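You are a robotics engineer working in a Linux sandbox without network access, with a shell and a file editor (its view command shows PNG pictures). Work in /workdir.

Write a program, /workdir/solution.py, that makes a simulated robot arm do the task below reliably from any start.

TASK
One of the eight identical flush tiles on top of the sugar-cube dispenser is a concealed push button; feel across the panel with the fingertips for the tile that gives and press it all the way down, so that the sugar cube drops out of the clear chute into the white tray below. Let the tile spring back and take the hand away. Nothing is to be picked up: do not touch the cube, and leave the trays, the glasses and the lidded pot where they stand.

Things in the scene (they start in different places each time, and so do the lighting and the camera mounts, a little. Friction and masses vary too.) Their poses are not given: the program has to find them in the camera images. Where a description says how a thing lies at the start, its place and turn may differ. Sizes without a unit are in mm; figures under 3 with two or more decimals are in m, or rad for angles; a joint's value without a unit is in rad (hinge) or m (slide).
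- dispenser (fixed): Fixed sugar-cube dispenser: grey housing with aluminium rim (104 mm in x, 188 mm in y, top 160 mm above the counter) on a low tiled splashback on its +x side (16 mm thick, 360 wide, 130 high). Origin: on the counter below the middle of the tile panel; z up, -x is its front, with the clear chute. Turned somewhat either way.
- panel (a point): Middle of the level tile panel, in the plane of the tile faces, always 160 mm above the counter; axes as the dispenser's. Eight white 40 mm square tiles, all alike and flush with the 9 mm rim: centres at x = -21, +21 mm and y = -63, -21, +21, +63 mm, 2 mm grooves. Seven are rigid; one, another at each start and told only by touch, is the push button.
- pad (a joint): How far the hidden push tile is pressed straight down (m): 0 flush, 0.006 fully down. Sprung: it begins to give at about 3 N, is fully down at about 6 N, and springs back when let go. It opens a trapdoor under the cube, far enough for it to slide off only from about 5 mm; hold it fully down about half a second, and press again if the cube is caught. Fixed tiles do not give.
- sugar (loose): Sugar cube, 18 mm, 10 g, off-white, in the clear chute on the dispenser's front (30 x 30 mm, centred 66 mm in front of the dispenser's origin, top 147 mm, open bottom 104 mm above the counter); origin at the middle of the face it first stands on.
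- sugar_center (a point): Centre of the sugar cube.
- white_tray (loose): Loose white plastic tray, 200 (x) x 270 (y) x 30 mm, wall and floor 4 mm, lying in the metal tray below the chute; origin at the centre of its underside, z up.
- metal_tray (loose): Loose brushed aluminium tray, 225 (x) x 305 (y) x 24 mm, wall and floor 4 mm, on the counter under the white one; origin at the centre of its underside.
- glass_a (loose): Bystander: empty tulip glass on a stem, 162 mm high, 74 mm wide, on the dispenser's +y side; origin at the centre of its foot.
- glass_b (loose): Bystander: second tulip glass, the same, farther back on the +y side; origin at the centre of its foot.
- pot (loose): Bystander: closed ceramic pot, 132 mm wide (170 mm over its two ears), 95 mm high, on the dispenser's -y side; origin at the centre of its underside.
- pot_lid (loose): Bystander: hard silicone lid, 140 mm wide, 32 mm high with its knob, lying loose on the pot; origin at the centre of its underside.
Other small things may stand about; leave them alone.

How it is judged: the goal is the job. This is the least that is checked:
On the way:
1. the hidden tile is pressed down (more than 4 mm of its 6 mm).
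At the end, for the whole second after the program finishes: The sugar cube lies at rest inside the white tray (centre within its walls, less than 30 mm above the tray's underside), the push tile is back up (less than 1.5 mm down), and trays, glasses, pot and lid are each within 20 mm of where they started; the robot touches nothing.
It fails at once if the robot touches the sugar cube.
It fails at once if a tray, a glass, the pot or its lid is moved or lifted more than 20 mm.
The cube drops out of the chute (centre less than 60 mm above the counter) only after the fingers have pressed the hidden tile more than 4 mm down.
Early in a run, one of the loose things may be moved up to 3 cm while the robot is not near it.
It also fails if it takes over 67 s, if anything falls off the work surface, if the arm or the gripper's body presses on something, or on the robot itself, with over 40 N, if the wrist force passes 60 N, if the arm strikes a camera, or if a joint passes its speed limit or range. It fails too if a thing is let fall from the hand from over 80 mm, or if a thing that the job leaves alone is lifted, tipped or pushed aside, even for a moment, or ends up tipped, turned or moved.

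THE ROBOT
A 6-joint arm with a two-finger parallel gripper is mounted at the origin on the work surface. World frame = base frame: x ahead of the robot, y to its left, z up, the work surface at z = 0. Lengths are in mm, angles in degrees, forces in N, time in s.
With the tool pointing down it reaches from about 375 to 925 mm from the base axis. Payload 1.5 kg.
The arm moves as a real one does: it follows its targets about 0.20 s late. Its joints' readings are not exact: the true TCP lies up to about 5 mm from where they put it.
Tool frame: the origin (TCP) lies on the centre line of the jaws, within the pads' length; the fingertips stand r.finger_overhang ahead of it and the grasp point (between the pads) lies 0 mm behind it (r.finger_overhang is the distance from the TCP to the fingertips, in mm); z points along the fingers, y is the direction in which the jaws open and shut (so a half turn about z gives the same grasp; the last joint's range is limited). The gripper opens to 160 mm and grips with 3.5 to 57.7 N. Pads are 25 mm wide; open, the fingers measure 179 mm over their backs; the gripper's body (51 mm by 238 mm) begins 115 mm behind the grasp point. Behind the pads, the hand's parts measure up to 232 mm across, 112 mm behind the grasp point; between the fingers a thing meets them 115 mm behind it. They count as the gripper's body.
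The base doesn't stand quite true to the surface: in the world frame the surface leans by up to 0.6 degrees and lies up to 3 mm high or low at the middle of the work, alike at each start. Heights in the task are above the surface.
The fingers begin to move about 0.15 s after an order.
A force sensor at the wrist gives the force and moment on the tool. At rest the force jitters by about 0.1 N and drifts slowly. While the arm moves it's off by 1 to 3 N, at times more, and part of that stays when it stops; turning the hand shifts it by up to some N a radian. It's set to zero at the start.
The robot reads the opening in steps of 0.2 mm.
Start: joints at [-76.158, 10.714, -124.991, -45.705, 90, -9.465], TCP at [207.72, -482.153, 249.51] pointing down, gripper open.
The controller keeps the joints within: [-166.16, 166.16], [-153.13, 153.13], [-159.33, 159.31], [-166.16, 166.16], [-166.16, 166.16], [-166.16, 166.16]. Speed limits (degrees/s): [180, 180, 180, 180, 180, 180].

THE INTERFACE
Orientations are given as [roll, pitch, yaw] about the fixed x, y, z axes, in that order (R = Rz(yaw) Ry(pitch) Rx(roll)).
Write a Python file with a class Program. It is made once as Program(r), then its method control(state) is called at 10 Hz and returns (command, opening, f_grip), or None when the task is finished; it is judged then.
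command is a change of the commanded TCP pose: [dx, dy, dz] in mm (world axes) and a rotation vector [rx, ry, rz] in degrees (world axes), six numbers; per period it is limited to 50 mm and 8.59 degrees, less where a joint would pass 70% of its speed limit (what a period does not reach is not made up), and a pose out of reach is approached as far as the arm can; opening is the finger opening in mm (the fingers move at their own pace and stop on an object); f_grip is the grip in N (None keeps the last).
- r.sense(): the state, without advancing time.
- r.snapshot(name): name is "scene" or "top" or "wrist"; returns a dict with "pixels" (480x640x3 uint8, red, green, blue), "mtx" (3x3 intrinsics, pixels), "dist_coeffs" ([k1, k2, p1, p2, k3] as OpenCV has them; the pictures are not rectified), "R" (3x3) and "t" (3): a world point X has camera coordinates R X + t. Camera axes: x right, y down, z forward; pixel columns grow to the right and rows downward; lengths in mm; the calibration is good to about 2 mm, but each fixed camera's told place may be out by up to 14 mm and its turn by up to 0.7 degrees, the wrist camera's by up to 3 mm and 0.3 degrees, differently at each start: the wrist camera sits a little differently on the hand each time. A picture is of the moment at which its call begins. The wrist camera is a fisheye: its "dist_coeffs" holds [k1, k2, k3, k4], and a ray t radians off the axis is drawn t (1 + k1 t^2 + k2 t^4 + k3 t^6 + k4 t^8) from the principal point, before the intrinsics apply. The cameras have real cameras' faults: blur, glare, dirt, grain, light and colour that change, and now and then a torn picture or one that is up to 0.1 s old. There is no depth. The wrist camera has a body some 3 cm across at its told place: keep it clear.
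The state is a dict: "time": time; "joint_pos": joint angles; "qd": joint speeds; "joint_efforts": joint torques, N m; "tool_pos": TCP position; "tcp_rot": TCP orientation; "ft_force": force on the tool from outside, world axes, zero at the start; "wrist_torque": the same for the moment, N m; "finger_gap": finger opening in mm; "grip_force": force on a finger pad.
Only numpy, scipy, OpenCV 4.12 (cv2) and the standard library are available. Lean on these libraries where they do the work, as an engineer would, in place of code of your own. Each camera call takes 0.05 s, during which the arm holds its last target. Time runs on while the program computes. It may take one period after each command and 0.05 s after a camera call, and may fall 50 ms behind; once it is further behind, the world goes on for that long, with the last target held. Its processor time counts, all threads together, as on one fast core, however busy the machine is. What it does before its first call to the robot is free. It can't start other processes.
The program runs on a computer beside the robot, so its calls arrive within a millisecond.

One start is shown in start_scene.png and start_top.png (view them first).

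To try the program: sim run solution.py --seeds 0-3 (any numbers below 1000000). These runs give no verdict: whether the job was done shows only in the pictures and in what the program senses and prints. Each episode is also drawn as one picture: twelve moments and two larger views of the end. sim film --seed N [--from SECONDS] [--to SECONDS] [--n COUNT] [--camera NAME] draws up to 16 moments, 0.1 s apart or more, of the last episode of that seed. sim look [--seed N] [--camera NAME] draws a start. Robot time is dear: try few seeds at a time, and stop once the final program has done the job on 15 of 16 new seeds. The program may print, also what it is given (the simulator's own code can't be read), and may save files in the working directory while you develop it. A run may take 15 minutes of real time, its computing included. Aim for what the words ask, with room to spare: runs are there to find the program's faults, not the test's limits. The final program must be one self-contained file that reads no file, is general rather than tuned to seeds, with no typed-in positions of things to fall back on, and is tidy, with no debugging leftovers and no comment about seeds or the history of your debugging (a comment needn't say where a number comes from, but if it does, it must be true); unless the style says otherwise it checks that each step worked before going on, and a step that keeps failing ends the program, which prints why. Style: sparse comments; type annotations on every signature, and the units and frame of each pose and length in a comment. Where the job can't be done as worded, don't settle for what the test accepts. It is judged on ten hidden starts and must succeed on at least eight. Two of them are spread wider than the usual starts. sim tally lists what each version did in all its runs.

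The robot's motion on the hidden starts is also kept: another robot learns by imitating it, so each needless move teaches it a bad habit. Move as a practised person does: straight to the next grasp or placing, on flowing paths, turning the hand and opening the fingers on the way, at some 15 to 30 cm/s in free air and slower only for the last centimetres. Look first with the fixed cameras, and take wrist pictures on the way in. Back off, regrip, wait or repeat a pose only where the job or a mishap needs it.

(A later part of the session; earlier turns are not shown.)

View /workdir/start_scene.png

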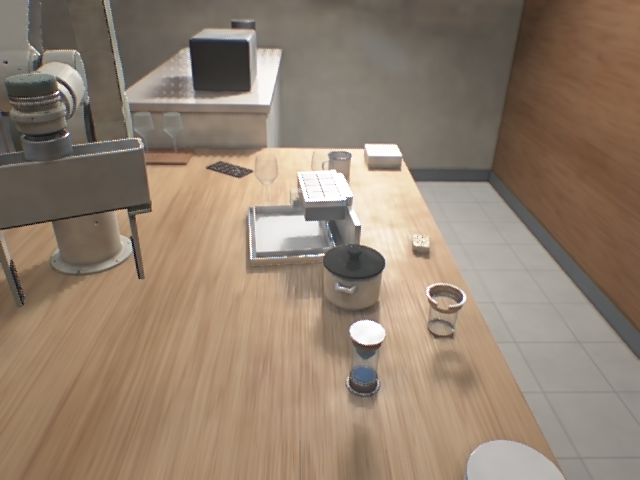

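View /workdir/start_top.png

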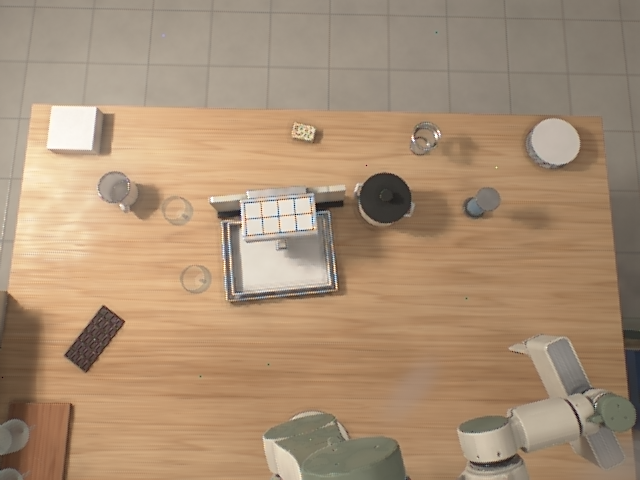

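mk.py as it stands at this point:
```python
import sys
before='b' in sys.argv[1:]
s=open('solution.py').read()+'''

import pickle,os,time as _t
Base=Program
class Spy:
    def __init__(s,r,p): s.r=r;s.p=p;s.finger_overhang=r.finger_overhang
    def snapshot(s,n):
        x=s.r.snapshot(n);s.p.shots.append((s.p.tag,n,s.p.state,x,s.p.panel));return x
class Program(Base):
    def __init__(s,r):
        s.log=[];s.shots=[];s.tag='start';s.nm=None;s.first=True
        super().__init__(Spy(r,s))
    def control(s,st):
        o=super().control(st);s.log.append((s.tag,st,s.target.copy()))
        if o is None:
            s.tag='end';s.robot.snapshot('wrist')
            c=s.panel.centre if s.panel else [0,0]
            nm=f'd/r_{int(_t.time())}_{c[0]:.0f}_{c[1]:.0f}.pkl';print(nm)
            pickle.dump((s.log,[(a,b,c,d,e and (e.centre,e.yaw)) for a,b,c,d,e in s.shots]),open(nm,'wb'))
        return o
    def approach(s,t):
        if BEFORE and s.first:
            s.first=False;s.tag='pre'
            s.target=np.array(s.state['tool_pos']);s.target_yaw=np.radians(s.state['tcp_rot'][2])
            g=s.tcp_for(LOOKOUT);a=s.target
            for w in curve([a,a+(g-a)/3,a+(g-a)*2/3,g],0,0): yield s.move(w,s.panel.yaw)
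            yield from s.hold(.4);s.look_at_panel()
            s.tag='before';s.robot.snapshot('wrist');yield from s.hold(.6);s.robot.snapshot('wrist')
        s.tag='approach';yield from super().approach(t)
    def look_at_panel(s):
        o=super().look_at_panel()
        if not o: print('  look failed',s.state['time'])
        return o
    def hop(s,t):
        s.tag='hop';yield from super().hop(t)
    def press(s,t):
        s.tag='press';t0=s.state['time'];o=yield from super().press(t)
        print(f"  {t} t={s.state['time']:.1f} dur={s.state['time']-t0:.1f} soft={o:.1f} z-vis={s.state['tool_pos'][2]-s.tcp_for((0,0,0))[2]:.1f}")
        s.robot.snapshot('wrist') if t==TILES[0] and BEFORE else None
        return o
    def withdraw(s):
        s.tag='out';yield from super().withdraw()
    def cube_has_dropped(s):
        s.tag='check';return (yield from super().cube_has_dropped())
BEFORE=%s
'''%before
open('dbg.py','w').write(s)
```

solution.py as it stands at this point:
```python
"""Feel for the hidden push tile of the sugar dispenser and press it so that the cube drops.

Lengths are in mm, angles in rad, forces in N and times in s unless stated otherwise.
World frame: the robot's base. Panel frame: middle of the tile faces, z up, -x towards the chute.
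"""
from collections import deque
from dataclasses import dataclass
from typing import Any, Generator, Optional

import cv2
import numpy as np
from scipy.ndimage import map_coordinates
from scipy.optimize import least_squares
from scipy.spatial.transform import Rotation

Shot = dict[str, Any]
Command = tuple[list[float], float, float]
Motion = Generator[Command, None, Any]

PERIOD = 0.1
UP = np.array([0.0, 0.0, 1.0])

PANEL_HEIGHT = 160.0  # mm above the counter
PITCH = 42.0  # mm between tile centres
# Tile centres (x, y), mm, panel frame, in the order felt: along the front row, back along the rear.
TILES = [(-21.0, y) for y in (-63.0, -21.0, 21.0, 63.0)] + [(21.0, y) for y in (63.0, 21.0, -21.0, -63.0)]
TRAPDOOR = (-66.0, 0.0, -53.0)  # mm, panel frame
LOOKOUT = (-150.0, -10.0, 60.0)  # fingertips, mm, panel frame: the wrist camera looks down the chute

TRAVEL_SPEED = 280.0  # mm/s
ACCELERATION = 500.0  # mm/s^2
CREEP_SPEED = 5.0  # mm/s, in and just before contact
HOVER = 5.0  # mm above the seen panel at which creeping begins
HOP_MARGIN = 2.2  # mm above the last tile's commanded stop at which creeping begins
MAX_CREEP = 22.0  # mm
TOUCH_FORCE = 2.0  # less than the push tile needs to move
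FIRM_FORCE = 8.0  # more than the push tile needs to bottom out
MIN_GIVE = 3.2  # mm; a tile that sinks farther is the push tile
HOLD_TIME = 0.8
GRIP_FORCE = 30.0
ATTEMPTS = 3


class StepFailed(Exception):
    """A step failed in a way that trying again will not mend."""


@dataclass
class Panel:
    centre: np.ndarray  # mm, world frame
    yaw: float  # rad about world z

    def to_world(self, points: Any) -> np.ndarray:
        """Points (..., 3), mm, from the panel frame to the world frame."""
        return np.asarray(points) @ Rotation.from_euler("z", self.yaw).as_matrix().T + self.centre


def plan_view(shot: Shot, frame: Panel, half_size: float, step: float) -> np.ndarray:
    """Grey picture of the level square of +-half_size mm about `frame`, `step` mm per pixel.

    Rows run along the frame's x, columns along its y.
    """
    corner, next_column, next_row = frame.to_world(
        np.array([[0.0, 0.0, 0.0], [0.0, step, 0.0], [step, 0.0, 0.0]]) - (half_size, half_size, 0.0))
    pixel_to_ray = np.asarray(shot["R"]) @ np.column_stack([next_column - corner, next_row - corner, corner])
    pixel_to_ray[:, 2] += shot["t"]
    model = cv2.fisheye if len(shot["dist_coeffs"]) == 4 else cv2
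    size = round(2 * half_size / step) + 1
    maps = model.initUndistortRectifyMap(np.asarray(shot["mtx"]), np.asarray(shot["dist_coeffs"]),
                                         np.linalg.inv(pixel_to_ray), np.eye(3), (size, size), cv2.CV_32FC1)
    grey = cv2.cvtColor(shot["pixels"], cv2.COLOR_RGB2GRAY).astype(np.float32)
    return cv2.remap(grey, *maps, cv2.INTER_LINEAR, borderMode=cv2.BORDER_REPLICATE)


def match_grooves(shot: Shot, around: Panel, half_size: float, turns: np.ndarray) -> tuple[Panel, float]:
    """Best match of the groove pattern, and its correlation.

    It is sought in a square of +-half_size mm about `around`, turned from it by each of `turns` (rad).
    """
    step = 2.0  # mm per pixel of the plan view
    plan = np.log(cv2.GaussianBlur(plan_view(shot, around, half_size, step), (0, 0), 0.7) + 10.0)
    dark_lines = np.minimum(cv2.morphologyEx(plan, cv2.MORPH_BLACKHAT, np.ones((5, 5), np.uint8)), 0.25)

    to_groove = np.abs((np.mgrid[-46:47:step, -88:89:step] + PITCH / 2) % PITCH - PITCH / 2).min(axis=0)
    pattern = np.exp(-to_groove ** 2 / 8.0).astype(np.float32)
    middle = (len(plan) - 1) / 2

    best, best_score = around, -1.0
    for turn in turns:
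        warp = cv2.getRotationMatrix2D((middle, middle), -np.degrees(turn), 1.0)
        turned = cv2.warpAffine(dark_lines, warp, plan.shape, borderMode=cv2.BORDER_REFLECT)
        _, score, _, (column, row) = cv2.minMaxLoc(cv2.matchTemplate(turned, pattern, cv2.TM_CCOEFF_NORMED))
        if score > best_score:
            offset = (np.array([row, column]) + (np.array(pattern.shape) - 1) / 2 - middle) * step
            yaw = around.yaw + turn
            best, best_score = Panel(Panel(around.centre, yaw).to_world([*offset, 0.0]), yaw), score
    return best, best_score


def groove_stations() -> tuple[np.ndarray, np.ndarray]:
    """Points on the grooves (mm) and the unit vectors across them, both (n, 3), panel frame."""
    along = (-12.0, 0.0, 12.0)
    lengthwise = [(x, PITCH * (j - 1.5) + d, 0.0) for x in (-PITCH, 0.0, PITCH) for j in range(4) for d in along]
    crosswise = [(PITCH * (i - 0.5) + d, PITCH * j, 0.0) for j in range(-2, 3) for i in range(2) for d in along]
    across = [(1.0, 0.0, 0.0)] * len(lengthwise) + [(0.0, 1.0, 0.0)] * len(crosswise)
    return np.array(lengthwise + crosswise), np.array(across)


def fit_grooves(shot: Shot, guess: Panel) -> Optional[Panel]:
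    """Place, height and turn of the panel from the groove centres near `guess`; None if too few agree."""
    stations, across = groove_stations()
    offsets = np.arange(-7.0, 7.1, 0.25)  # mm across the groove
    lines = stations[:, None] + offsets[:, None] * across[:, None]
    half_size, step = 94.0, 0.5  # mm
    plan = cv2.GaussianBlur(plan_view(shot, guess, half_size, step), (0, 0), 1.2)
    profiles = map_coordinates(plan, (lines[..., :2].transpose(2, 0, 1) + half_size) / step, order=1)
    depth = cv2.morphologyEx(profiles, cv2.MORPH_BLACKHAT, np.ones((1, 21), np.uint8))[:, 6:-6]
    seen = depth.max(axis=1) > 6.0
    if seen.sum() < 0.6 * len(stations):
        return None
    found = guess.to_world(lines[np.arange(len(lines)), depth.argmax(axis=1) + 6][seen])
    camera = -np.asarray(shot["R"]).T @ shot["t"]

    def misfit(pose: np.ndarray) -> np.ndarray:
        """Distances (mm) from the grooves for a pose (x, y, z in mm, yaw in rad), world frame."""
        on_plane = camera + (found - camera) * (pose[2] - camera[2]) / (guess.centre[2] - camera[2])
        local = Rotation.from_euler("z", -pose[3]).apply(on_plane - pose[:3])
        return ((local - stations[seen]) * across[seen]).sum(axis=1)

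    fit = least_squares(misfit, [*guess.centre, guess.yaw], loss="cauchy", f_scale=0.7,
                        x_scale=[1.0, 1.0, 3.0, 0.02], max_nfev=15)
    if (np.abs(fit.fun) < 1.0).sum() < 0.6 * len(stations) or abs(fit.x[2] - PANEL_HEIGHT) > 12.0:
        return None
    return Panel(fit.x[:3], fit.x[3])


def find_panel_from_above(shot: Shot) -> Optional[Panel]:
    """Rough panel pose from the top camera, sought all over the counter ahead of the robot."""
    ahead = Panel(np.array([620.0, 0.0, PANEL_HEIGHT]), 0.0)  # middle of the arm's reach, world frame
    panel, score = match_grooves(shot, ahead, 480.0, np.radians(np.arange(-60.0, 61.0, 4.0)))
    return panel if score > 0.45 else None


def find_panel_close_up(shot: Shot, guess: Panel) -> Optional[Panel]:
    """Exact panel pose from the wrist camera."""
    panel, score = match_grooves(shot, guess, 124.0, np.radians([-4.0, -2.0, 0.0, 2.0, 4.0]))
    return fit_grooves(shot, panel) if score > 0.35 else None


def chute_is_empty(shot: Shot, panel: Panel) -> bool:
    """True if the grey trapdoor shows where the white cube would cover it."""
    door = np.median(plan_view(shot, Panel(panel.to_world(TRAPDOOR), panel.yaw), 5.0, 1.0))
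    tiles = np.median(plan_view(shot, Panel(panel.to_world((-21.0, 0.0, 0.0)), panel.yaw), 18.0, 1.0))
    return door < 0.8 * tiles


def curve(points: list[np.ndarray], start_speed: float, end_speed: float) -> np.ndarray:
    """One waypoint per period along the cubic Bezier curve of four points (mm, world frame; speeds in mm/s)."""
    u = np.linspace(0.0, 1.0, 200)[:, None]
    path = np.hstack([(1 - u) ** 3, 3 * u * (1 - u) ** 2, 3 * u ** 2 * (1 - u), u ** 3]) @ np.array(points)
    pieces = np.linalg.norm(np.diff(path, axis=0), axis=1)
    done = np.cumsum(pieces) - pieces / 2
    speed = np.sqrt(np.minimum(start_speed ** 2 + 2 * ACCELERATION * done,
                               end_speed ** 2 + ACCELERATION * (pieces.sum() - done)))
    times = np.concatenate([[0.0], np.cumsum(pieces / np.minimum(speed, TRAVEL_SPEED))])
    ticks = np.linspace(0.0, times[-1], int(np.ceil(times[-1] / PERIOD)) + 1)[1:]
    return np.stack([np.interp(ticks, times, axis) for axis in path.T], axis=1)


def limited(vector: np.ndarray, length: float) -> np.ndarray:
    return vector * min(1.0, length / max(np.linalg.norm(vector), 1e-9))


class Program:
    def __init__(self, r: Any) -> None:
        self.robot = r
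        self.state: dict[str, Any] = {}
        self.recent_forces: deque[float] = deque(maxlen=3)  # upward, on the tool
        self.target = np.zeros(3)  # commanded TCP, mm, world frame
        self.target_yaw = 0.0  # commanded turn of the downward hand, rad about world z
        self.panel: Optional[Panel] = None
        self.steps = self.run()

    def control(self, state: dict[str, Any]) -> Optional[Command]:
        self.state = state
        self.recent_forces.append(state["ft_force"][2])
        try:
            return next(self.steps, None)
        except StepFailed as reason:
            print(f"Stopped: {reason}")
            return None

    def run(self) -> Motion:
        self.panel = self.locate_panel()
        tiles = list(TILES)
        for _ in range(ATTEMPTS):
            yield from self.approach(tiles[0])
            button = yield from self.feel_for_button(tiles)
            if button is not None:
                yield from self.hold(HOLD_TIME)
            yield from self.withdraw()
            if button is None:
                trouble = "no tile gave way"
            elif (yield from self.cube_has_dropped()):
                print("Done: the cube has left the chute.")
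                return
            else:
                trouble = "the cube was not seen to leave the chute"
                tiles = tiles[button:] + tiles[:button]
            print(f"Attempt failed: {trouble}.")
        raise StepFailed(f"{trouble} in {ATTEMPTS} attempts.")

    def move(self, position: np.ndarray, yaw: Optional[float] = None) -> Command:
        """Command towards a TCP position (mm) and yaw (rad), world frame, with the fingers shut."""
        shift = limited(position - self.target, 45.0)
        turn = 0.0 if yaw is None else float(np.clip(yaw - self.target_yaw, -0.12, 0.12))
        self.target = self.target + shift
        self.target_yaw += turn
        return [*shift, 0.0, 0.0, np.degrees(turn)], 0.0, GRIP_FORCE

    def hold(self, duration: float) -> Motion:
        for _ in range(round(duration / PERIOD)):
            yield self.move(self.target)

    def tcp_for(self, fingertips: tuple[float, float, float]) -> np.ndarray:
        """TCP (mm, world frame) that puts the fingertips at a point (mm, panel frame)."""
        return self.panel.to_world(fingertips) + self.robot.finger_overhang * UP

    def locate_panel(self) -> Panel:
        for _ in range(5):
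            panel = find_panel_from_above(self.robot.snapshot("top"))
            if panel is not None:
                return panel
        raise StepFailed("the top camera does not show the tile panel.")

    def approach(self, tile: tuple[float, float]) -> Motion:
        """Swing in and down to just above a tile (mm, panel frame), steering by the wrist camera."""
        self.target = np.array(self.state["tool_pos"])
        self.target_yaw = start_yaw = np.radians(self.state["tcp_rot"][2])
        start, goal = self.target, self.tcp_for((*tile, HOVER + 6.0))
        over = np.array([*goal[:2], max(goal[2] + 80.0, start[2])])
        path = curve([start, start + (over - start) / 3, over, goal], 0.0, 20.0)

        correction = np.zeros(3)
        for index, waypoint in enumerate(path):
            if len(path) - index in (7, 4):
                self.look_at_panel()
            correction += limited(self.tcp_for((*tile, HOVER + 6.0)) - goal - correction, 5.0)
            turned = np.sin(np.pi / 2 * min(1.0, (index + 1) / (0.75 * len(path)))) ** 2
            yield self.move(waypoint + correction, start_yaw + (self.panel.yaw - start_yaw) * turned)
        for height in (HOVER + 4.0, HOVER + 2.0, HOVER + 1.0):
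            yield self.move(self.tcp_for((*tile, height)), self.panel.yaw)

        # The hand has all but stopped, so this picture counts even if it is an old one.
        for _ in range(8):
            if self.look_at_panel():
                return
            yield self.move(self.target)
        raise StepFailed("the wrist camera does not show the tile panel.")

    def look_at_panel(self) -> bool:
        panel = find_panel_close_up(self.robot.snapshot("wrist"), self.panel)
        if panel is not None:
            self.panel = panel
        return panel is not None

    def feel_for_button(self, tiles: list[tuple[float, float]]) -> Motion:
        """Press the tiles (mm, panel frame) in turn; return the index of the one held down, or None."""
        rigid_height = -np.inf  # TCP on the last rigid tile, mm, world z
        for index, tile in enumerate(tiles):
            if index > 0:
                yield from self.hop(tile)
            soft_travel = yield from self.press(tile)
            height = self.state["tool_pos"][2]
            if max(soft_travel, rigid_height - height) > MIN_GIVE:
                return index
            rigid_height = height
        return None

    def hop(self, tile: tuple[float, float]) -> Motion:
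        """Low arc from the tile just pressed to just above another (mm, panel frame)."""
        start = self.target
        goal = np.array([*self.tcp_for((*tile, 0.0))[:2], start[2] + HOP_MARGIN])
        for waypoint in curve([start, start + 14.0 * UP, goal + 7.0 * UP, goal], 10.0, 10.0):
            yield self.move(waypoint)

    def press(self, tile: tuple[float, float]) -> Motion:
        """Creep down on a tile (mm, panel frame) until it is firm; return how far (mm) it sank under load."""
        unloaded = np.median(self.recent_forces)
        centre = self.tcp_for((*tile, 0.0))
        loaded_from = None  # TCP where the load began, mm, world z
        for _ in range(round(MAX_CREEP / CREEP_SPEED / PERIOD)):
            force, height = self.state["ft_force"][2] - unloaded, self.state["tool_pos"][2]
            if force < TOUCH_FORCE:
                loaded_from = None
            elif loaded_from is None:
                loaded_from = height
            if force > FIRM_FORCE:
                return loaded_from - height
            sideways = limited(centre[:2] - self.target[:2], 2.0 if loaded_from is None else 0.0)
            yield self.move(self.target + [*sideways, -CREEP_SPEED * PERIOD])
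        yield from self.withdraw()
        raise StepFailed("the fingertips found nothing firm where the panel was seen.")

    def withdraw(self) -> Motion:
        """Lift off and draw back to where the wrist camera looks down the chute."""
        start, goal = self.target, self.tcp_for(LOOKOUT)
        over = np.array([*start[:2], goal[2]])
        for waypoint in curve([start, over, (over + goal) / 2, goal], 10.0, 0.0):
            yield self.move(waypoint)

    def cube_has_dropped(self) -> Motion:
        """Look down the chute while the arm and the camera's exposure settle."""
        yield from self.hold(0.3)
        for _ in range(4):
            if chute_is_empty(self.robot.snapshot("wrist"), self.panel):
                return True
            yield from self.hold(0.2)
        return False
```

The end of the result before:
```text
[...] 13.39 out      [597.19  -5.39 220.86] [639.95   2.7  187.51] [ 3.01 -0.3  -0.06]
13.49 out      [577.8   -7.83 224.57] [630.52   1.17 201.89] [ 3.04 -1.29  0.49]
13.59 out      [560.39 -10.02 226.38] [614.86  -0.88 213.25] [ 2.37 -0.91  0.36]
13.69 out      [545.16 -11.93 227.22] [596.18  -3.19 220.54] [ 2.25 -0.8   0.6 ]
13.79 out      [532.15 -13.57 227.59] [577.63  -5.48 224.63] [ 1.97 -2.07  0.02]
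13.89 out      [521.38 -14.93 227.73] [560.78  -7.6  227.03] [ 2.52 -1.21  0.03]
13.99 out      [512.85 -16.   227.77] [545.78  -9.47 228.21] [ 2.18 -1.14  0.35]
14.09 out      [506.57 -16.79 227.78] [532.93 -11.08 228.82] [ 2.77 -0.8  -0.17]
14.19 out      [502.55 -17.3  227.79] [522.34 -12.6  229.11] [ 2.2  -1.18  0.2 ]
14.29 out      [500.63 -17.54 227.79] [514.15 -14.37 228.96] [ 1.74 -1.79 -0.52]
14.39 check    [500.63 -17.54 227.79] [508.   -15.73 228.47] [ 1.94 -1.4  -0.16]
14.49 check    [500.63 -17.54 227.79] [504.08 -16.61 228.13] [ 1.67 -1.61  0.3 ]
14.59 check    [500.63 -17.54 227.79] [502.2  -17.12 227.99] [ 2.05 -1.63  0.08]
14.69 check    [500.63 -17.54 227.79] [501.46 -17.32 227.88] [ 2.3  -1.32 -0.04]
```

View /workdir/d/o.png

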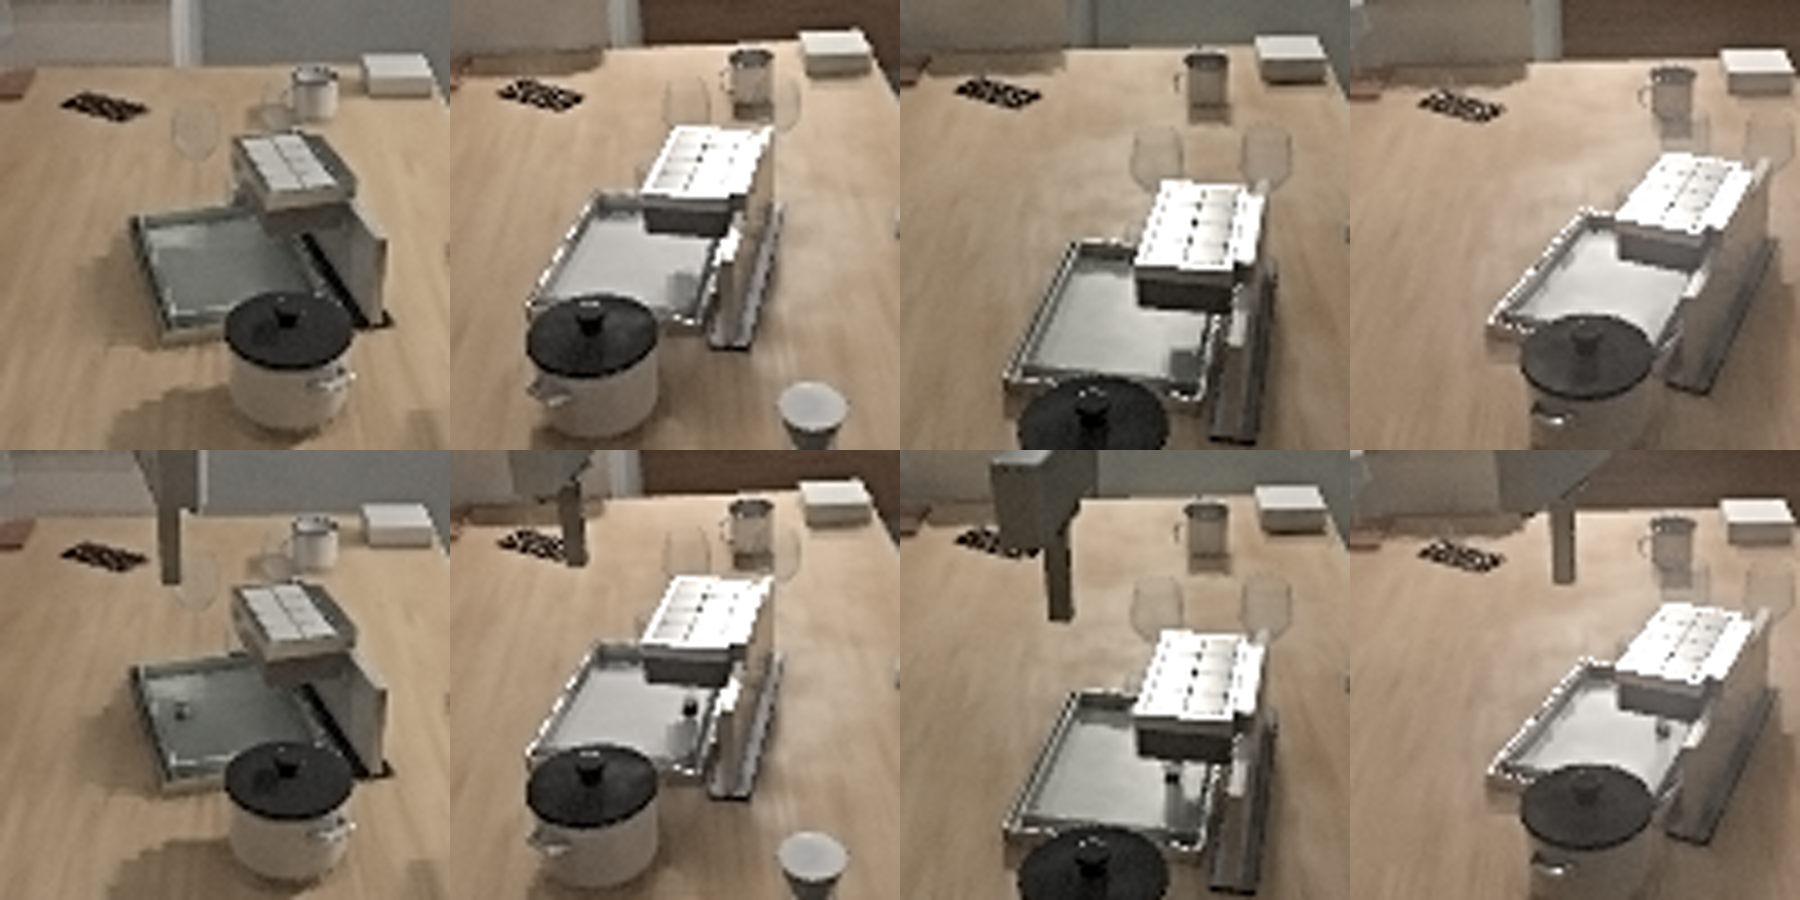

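```bash
cd /workdir; python3 - <<'E'
s=open('solution.py').read()
def rep(a,b):
    global s
    assert s.count(a)==1,a
    s=s.replace(a,b)
def between(a,b,new):
    global s
    i=s.index(a);j=s.index(b,i) if b else len(s)
    s=s[:i]+new+s[j:]
rep("HOVER = 5.0","HOVER = 5.5")
rep("HOP_MARGIN = 2.2","HOP_MARGIN = 3.0")
rep("HOLD_TIME = 0.8","HOLD_TIME = 0.5")
rep("start + 14.0 * UP, goal + 7.0 * UP","start + 18.0 * UP, goal + 5.0 * UP")
rep("Shot = dict[str, Any]\n","Shot = dict[str, Any]\nTile = tuple[float, float]  # centre (x, y), mm, panel frame\n")
s=s.replace("tile: tuple[float, float]","tile: Tile")
between("def find_panel_from_above","def curve",'''def find_panel_roughly(shot: Shot, around: Panel, half_size: float, max_turn: float) -> Optional[Panel]:
    """Panel pose from a fixed camera, sought within +-half_size mm and +-max_turn rad of `around`."""
    turns = np.linspace(-max_turn, max_turn, 2 * int(np.ceil(max_turn / 0.07)) + 1)
    panel, score = match_grooves(shot, around, half_size, turns)
    return panel if score > 0.45 else None


def find_panel_close_up(shot: Shot, guess: Panel) -> Optional[Panel]:
    """Exact panel pose from the wrist camera."""
    panel, score = match_grooves(shot, guess, 136.0, np.radians([-4.0, -2.0, 0.0, 2.0, 4.0]))
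    return fit_grooves(shot, panel) if score > 0.35 else None


def chute_is_empty(shot: Shot, guess: Panel) -> bool:
    """True if the trapdoor, seen from straight above, is bare: an even plate without the dark gap around a cube."""
    panel = find_panel_close_up(shot, guess)
    if panel is None:
        return False
    step = 0.5  # mm per pixel
    view = cv2.GaussianBlur(plan_view(shot, Panel(panel.to_world(TRAPDOOR), panel.yaw), 17.0, step), (0, 0), 0.8)
    filled = cv2.morphologyEx(view, cv2.MORPH_CLOSE, np.ones((11, 11), np.uint8))
    gap_area = (view < 0.75 * filled)[12:-12, 12:-12].sum() * step ** 2  # mm^2
    darkest, brightest = np.percentile(view[17:-17, 17:-17], [3, 97])
    return gap_area < 15.0 and darkest > 0.6 * brightest


''')
between("        tiles = list(TILES)","    def move",'''        button: Optional[Tile] = None
        for attempt in range(1, ATTEMPTS + 1):
            yield from self.approach(button or TILES[0])
            if button is None:
                button = yield from self.feel_for_button()
            else:
                yield from self.press(button)
            if button is not None:
                yield from self.hold(HOLD_TIME)
            yield from self.withdraw()
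            yield from self.hold(SETTLE_TIME)
            if button is not None and (yield from self.cube_has_dropped()):
                print("Done: the cube has left the chute.")
                return
            trouble = "no tile gave way" if button is None else "the chute was not seen empty"
            print(f"Attempt {attempt}: {trouble}.")
        raise StepFailed(f"{trouble} after {ATTEMPTS} attempts.")

''')
rep("GRIP_FORCE = 30.0","SETTLE_TIME = 0.3\nGRIP_FORCE = 30.0")
between("    def locate_panel","    def approach",'''    def locate_panel(self) -> Panel:
        """Rough panel pose on which two pictures of one fixed camera agree."""
        ahead = Panel(np.array([650.0, 0.0, PANEL_HEIGHT]), 0.0)  # middle of the arm's reach
        for camera in ("top", "top", "top", "scene", "top", "scene"):
            first = find_panel_roughly(self.robot.snapshot(camera), ahead, 490.0, np.radians(56.0))
            second = first and find_panel_roughly(self.robot.snapshot(camera), first, 136.0, np.radians(2.0))
            if second and np.linalg.norm(second.centre - first.centre) < 6.0:
                return second
        raise StepFailed("the fixed cameras do not show the tile panel.")

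''')
between("        # The hand has all but stopped","    def hop",'''        for _ in range(8):
            if self.look_at_panel():
                break
            yield self.move(self.target)
        else:
            raise StepFailed("the wrist camera does not show the tile panel steadily.")
        if self.state["finger_gap"] > 3.0:
            raise StepFailed("the fingers did not shut.")
        # The hand no longer moves sideways, so its reading tells where it is really commanded to.
        self.target = np.array([*self.state["tool_pos"][:2], self.target[2]])

    def look_at_panel(self) -> bool:
        """Update the panel pose from the wrist camera; True if the picture confirms the pose before."""
        panel = find_panel_close_up(self.robot.snapshot("wrist"), self.panel)
        if panel is None:
            return False
        previous, self.panel = self.panel, panel
        return np.linalg.norm(panel.centre - previous.centre) < 3.0

    def feel_for_button(self) -> Motion:
        """Press the tiles in turn; return the one that gave, still held down, or None."""
        rigid_height = -np.inf  # TCP on the last rigid tile, mm, world z
        for tile in TILES:
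            if tile != TILES[0]:
                yield from self.hop(tile)
            soft_travel = yield from self.press(tile)
            height = self.state["tool_pos"][2]
            if max(soft_travel, rigid_height - height) > MIN_GIVE:
                return tile
            rigid_height = height
        return None

''')
between("    def cube_has_dropped",None,'''    def cube_has_dropped(self) -> Motion:
        """Look down the chute, a few times if need be, as the camera's exposure takes a while to settle."""
        for _ in range(4):
            if chute_is_empty(self.robot.snapshot("wrist"), self.panel):
                return True
            yield from self.hold(0.2)
        return False
''')
open('solution.py','w').write(s)
m=open('mk.py').read()
m=m.replace("""        o=super().look_at_panel()
        if not o: print('  look failed',s.state['time'])
""","""        p=s.panel;o=super().look_at_panel()
        if p is s.panel: print('  look failed',s.state['time'])
""")
m=m.replace("""    def press(s,t):
""","""    def press(s,t):
        if SHORT and not hasattr(s,'did'):
            s.did=1;z=None;s.tag='short'
            while z is None or z-s.state['tool_pos'][2]<SHORT:
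                if z is None and s.state['ft_force'][2]>2: z=s.state['tool_pos'][2]
                yield s.move(s.target-.5*UP)
            s.skip=1
            return 5.
""").replace("""    def hop(s,t):""","""    def hold(s,d):
        if getattr(s,'skip',0): s.skip=0;return
        yield from super().hold(d)
    def hop(s,t):""").replace("""BEFORE=%s
'''%before""","""BEFORE=%s
SHORT=%s
'''%(before,float(sys.argv[2]) if sys.argv[1:2]==['s'] else 0)""")
open('mk.py','w').write(m)
E
cat > v7.py <<'E'
import pickle,glob,sys,cv2,numpy as np,solution as S
ims=[]
for f in sys.argv[1:]:
    log,shots=pickle.load(open(f,'rb'));last=-9
    for tag,n,st,x,p in shots:
        if tag not in('before','check'):continue
        P=S.find_panel_close_up(x,S.Panel(*p))
        if P is None: print(f,tag,'none');continue
        F=S.Panel(P.to_world(S.TRAPDOOR),P.yaw)
        view=cv2.GaussianBlur(S.plan_view(x,F,17.,.5),(0,0),.8)
        filled=cv2.morphologyEx(view,cv2.MORPH_CLOSE,np.ones((11,11),np.uint8))
        a,b=np.percentile(view[17:-17,17:-17],[3,97])
        print(f,tag,round(st['time'],1),[(view<k*filled)[12:-12,12:-12].sum()/4 for k in(.75,.85)],round(a/b,2),S.chute_is_empty(x,S.Panel(*p)))
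        if st['time']-last>2:
            v=S.plan_view(x,F,30,.2)[::-1,::-1];ims.append(np.clip(v/np.percentile(v,90)*220,0,255).astype(np.uint8))
        last=st['time']
while len(ims)%6: ims.append(ims[0]*0)
cv2.imwrite('d/o.png',np.vstack([np.hstack(ims[i:i+6]) for i in range(0,len(ims),6)]))
E
python3 v7.py d/r_*; mkdir -p d/a; mv d/r_* d/a; python3 mk.py s 3.4; sim run dbg.py --seeds 2-2;python3 mk.py s 4.3; sim run dbg.py --seeds 2-2; python3 v7.py d/r_*
```

View /workdir/d/o.png

```text
d/r_1799218021_563_-25.pkl before 3.1 [np.float64(107.75), np.float64(153.5)] 0.76 False
d/r_1799218021_563_-25.pkl before 3.9 [np.float64(116.75), np.float64(149.5)] 0.79 False
d/r_1799218021_563_-25.pkl check 10.7 [np.float64(0.0), np.float64(0.5)] 0.85 True
d/r_1799218025_643_-65.pkl before 3.3 [np.float64(117.75), np.float64(156.5)] 0.63 False
d/r_1799218025_643_-65.pkl before 4.0 [np.float64(117.5), np.float64(152.25)] 0.67 False
d/r_1799218025_643_-65.pkl check 14.7 [np.float64(0.0), np.float64(0.0)] 0.87 True
d/r_1799218029_610_-191.pkl before 2.8 [np.float64(127.0), np.float64(156.25)] 0.59 False
d/r_1799218029_610_-191.pkl before 3.5 [np.float64(128.5), np.float64(159.5)] 0.59 False
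d/r_1799218029_610_-191.pkl check 19.6 [np.float64(0.0), np.float64(1.25)] 0.83 True
d/r_1799218030_594_-1.pkl before 3.3 [np.float64(116.75), np.float64(170.0)] 0.75 False
d/r_1799218030_594_-1.pkl before 4.0 [np.float64(128.25), np.float64(176.0)] 0.72 False
d/r_1799218030_594_-1.pkl check 20.1 [np.float64(0.0), np.float64(0.0)] 0.87 True
seed 2: ran (16.1 s, 0.1 s of it while the program computed)
  peaks (forces smoothed over 0.04 s; joint_speed as a share of its limit): {'wrist_N': 23.56, 'joint_speed': 0.19}
  printed:
    Attempt 1: the chute was not seen empty.
      (-21.0, -63.0) t=12.5 dur=2.6 soft=5.8 z-vis=-4.5
    Done: the cube has left the chute.
    d/r_1799218210_563_-25.pkl
seed 2 drawn, picture: /workdir/pics/film_15_2.png
1 run
seed 2: ran (8.75 s, 0.1 s of it while the program computed)
  peaks (forces smoothed over 0.04 s; joint_speed as a share of its limit): {'wrist_N': 5.93, 'joint_speed': 0.19}
  printed:
    Done: the cube has left the chute.
    d/r_1799218223_563_-25.pkl
seed 2 drawn, picture: /workdir/pics/film_16_2.png
1 run
d/r_1799218210_563_-25.pkl check 7.2 [np.float64(114.75), np.float64(138.0)] 0.81 False
d/r_1799218210_563_-25.pkl check 7.4 [np.float64(115.75), np.float64(147.25)] 0.76 False
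d/r_1799218210_563_-25.pkl check 7.7 [np.float64(119.25), np.float64(144.25)] 0.79 False
d/r_1799218210_563_-25.pkl check 7.9 [np.float64(126.5), np.float64(146.75)] 0.79 False
d/r_1799218210_563_-25.pkl check 14.7 [np.float64(0.0), np.float64(0.75)] 0.86 True
d/r_1799218223_563_-25.pkl check 7.3 [np.float64(0.0), np.float64(1.25)] 0.86 True
```

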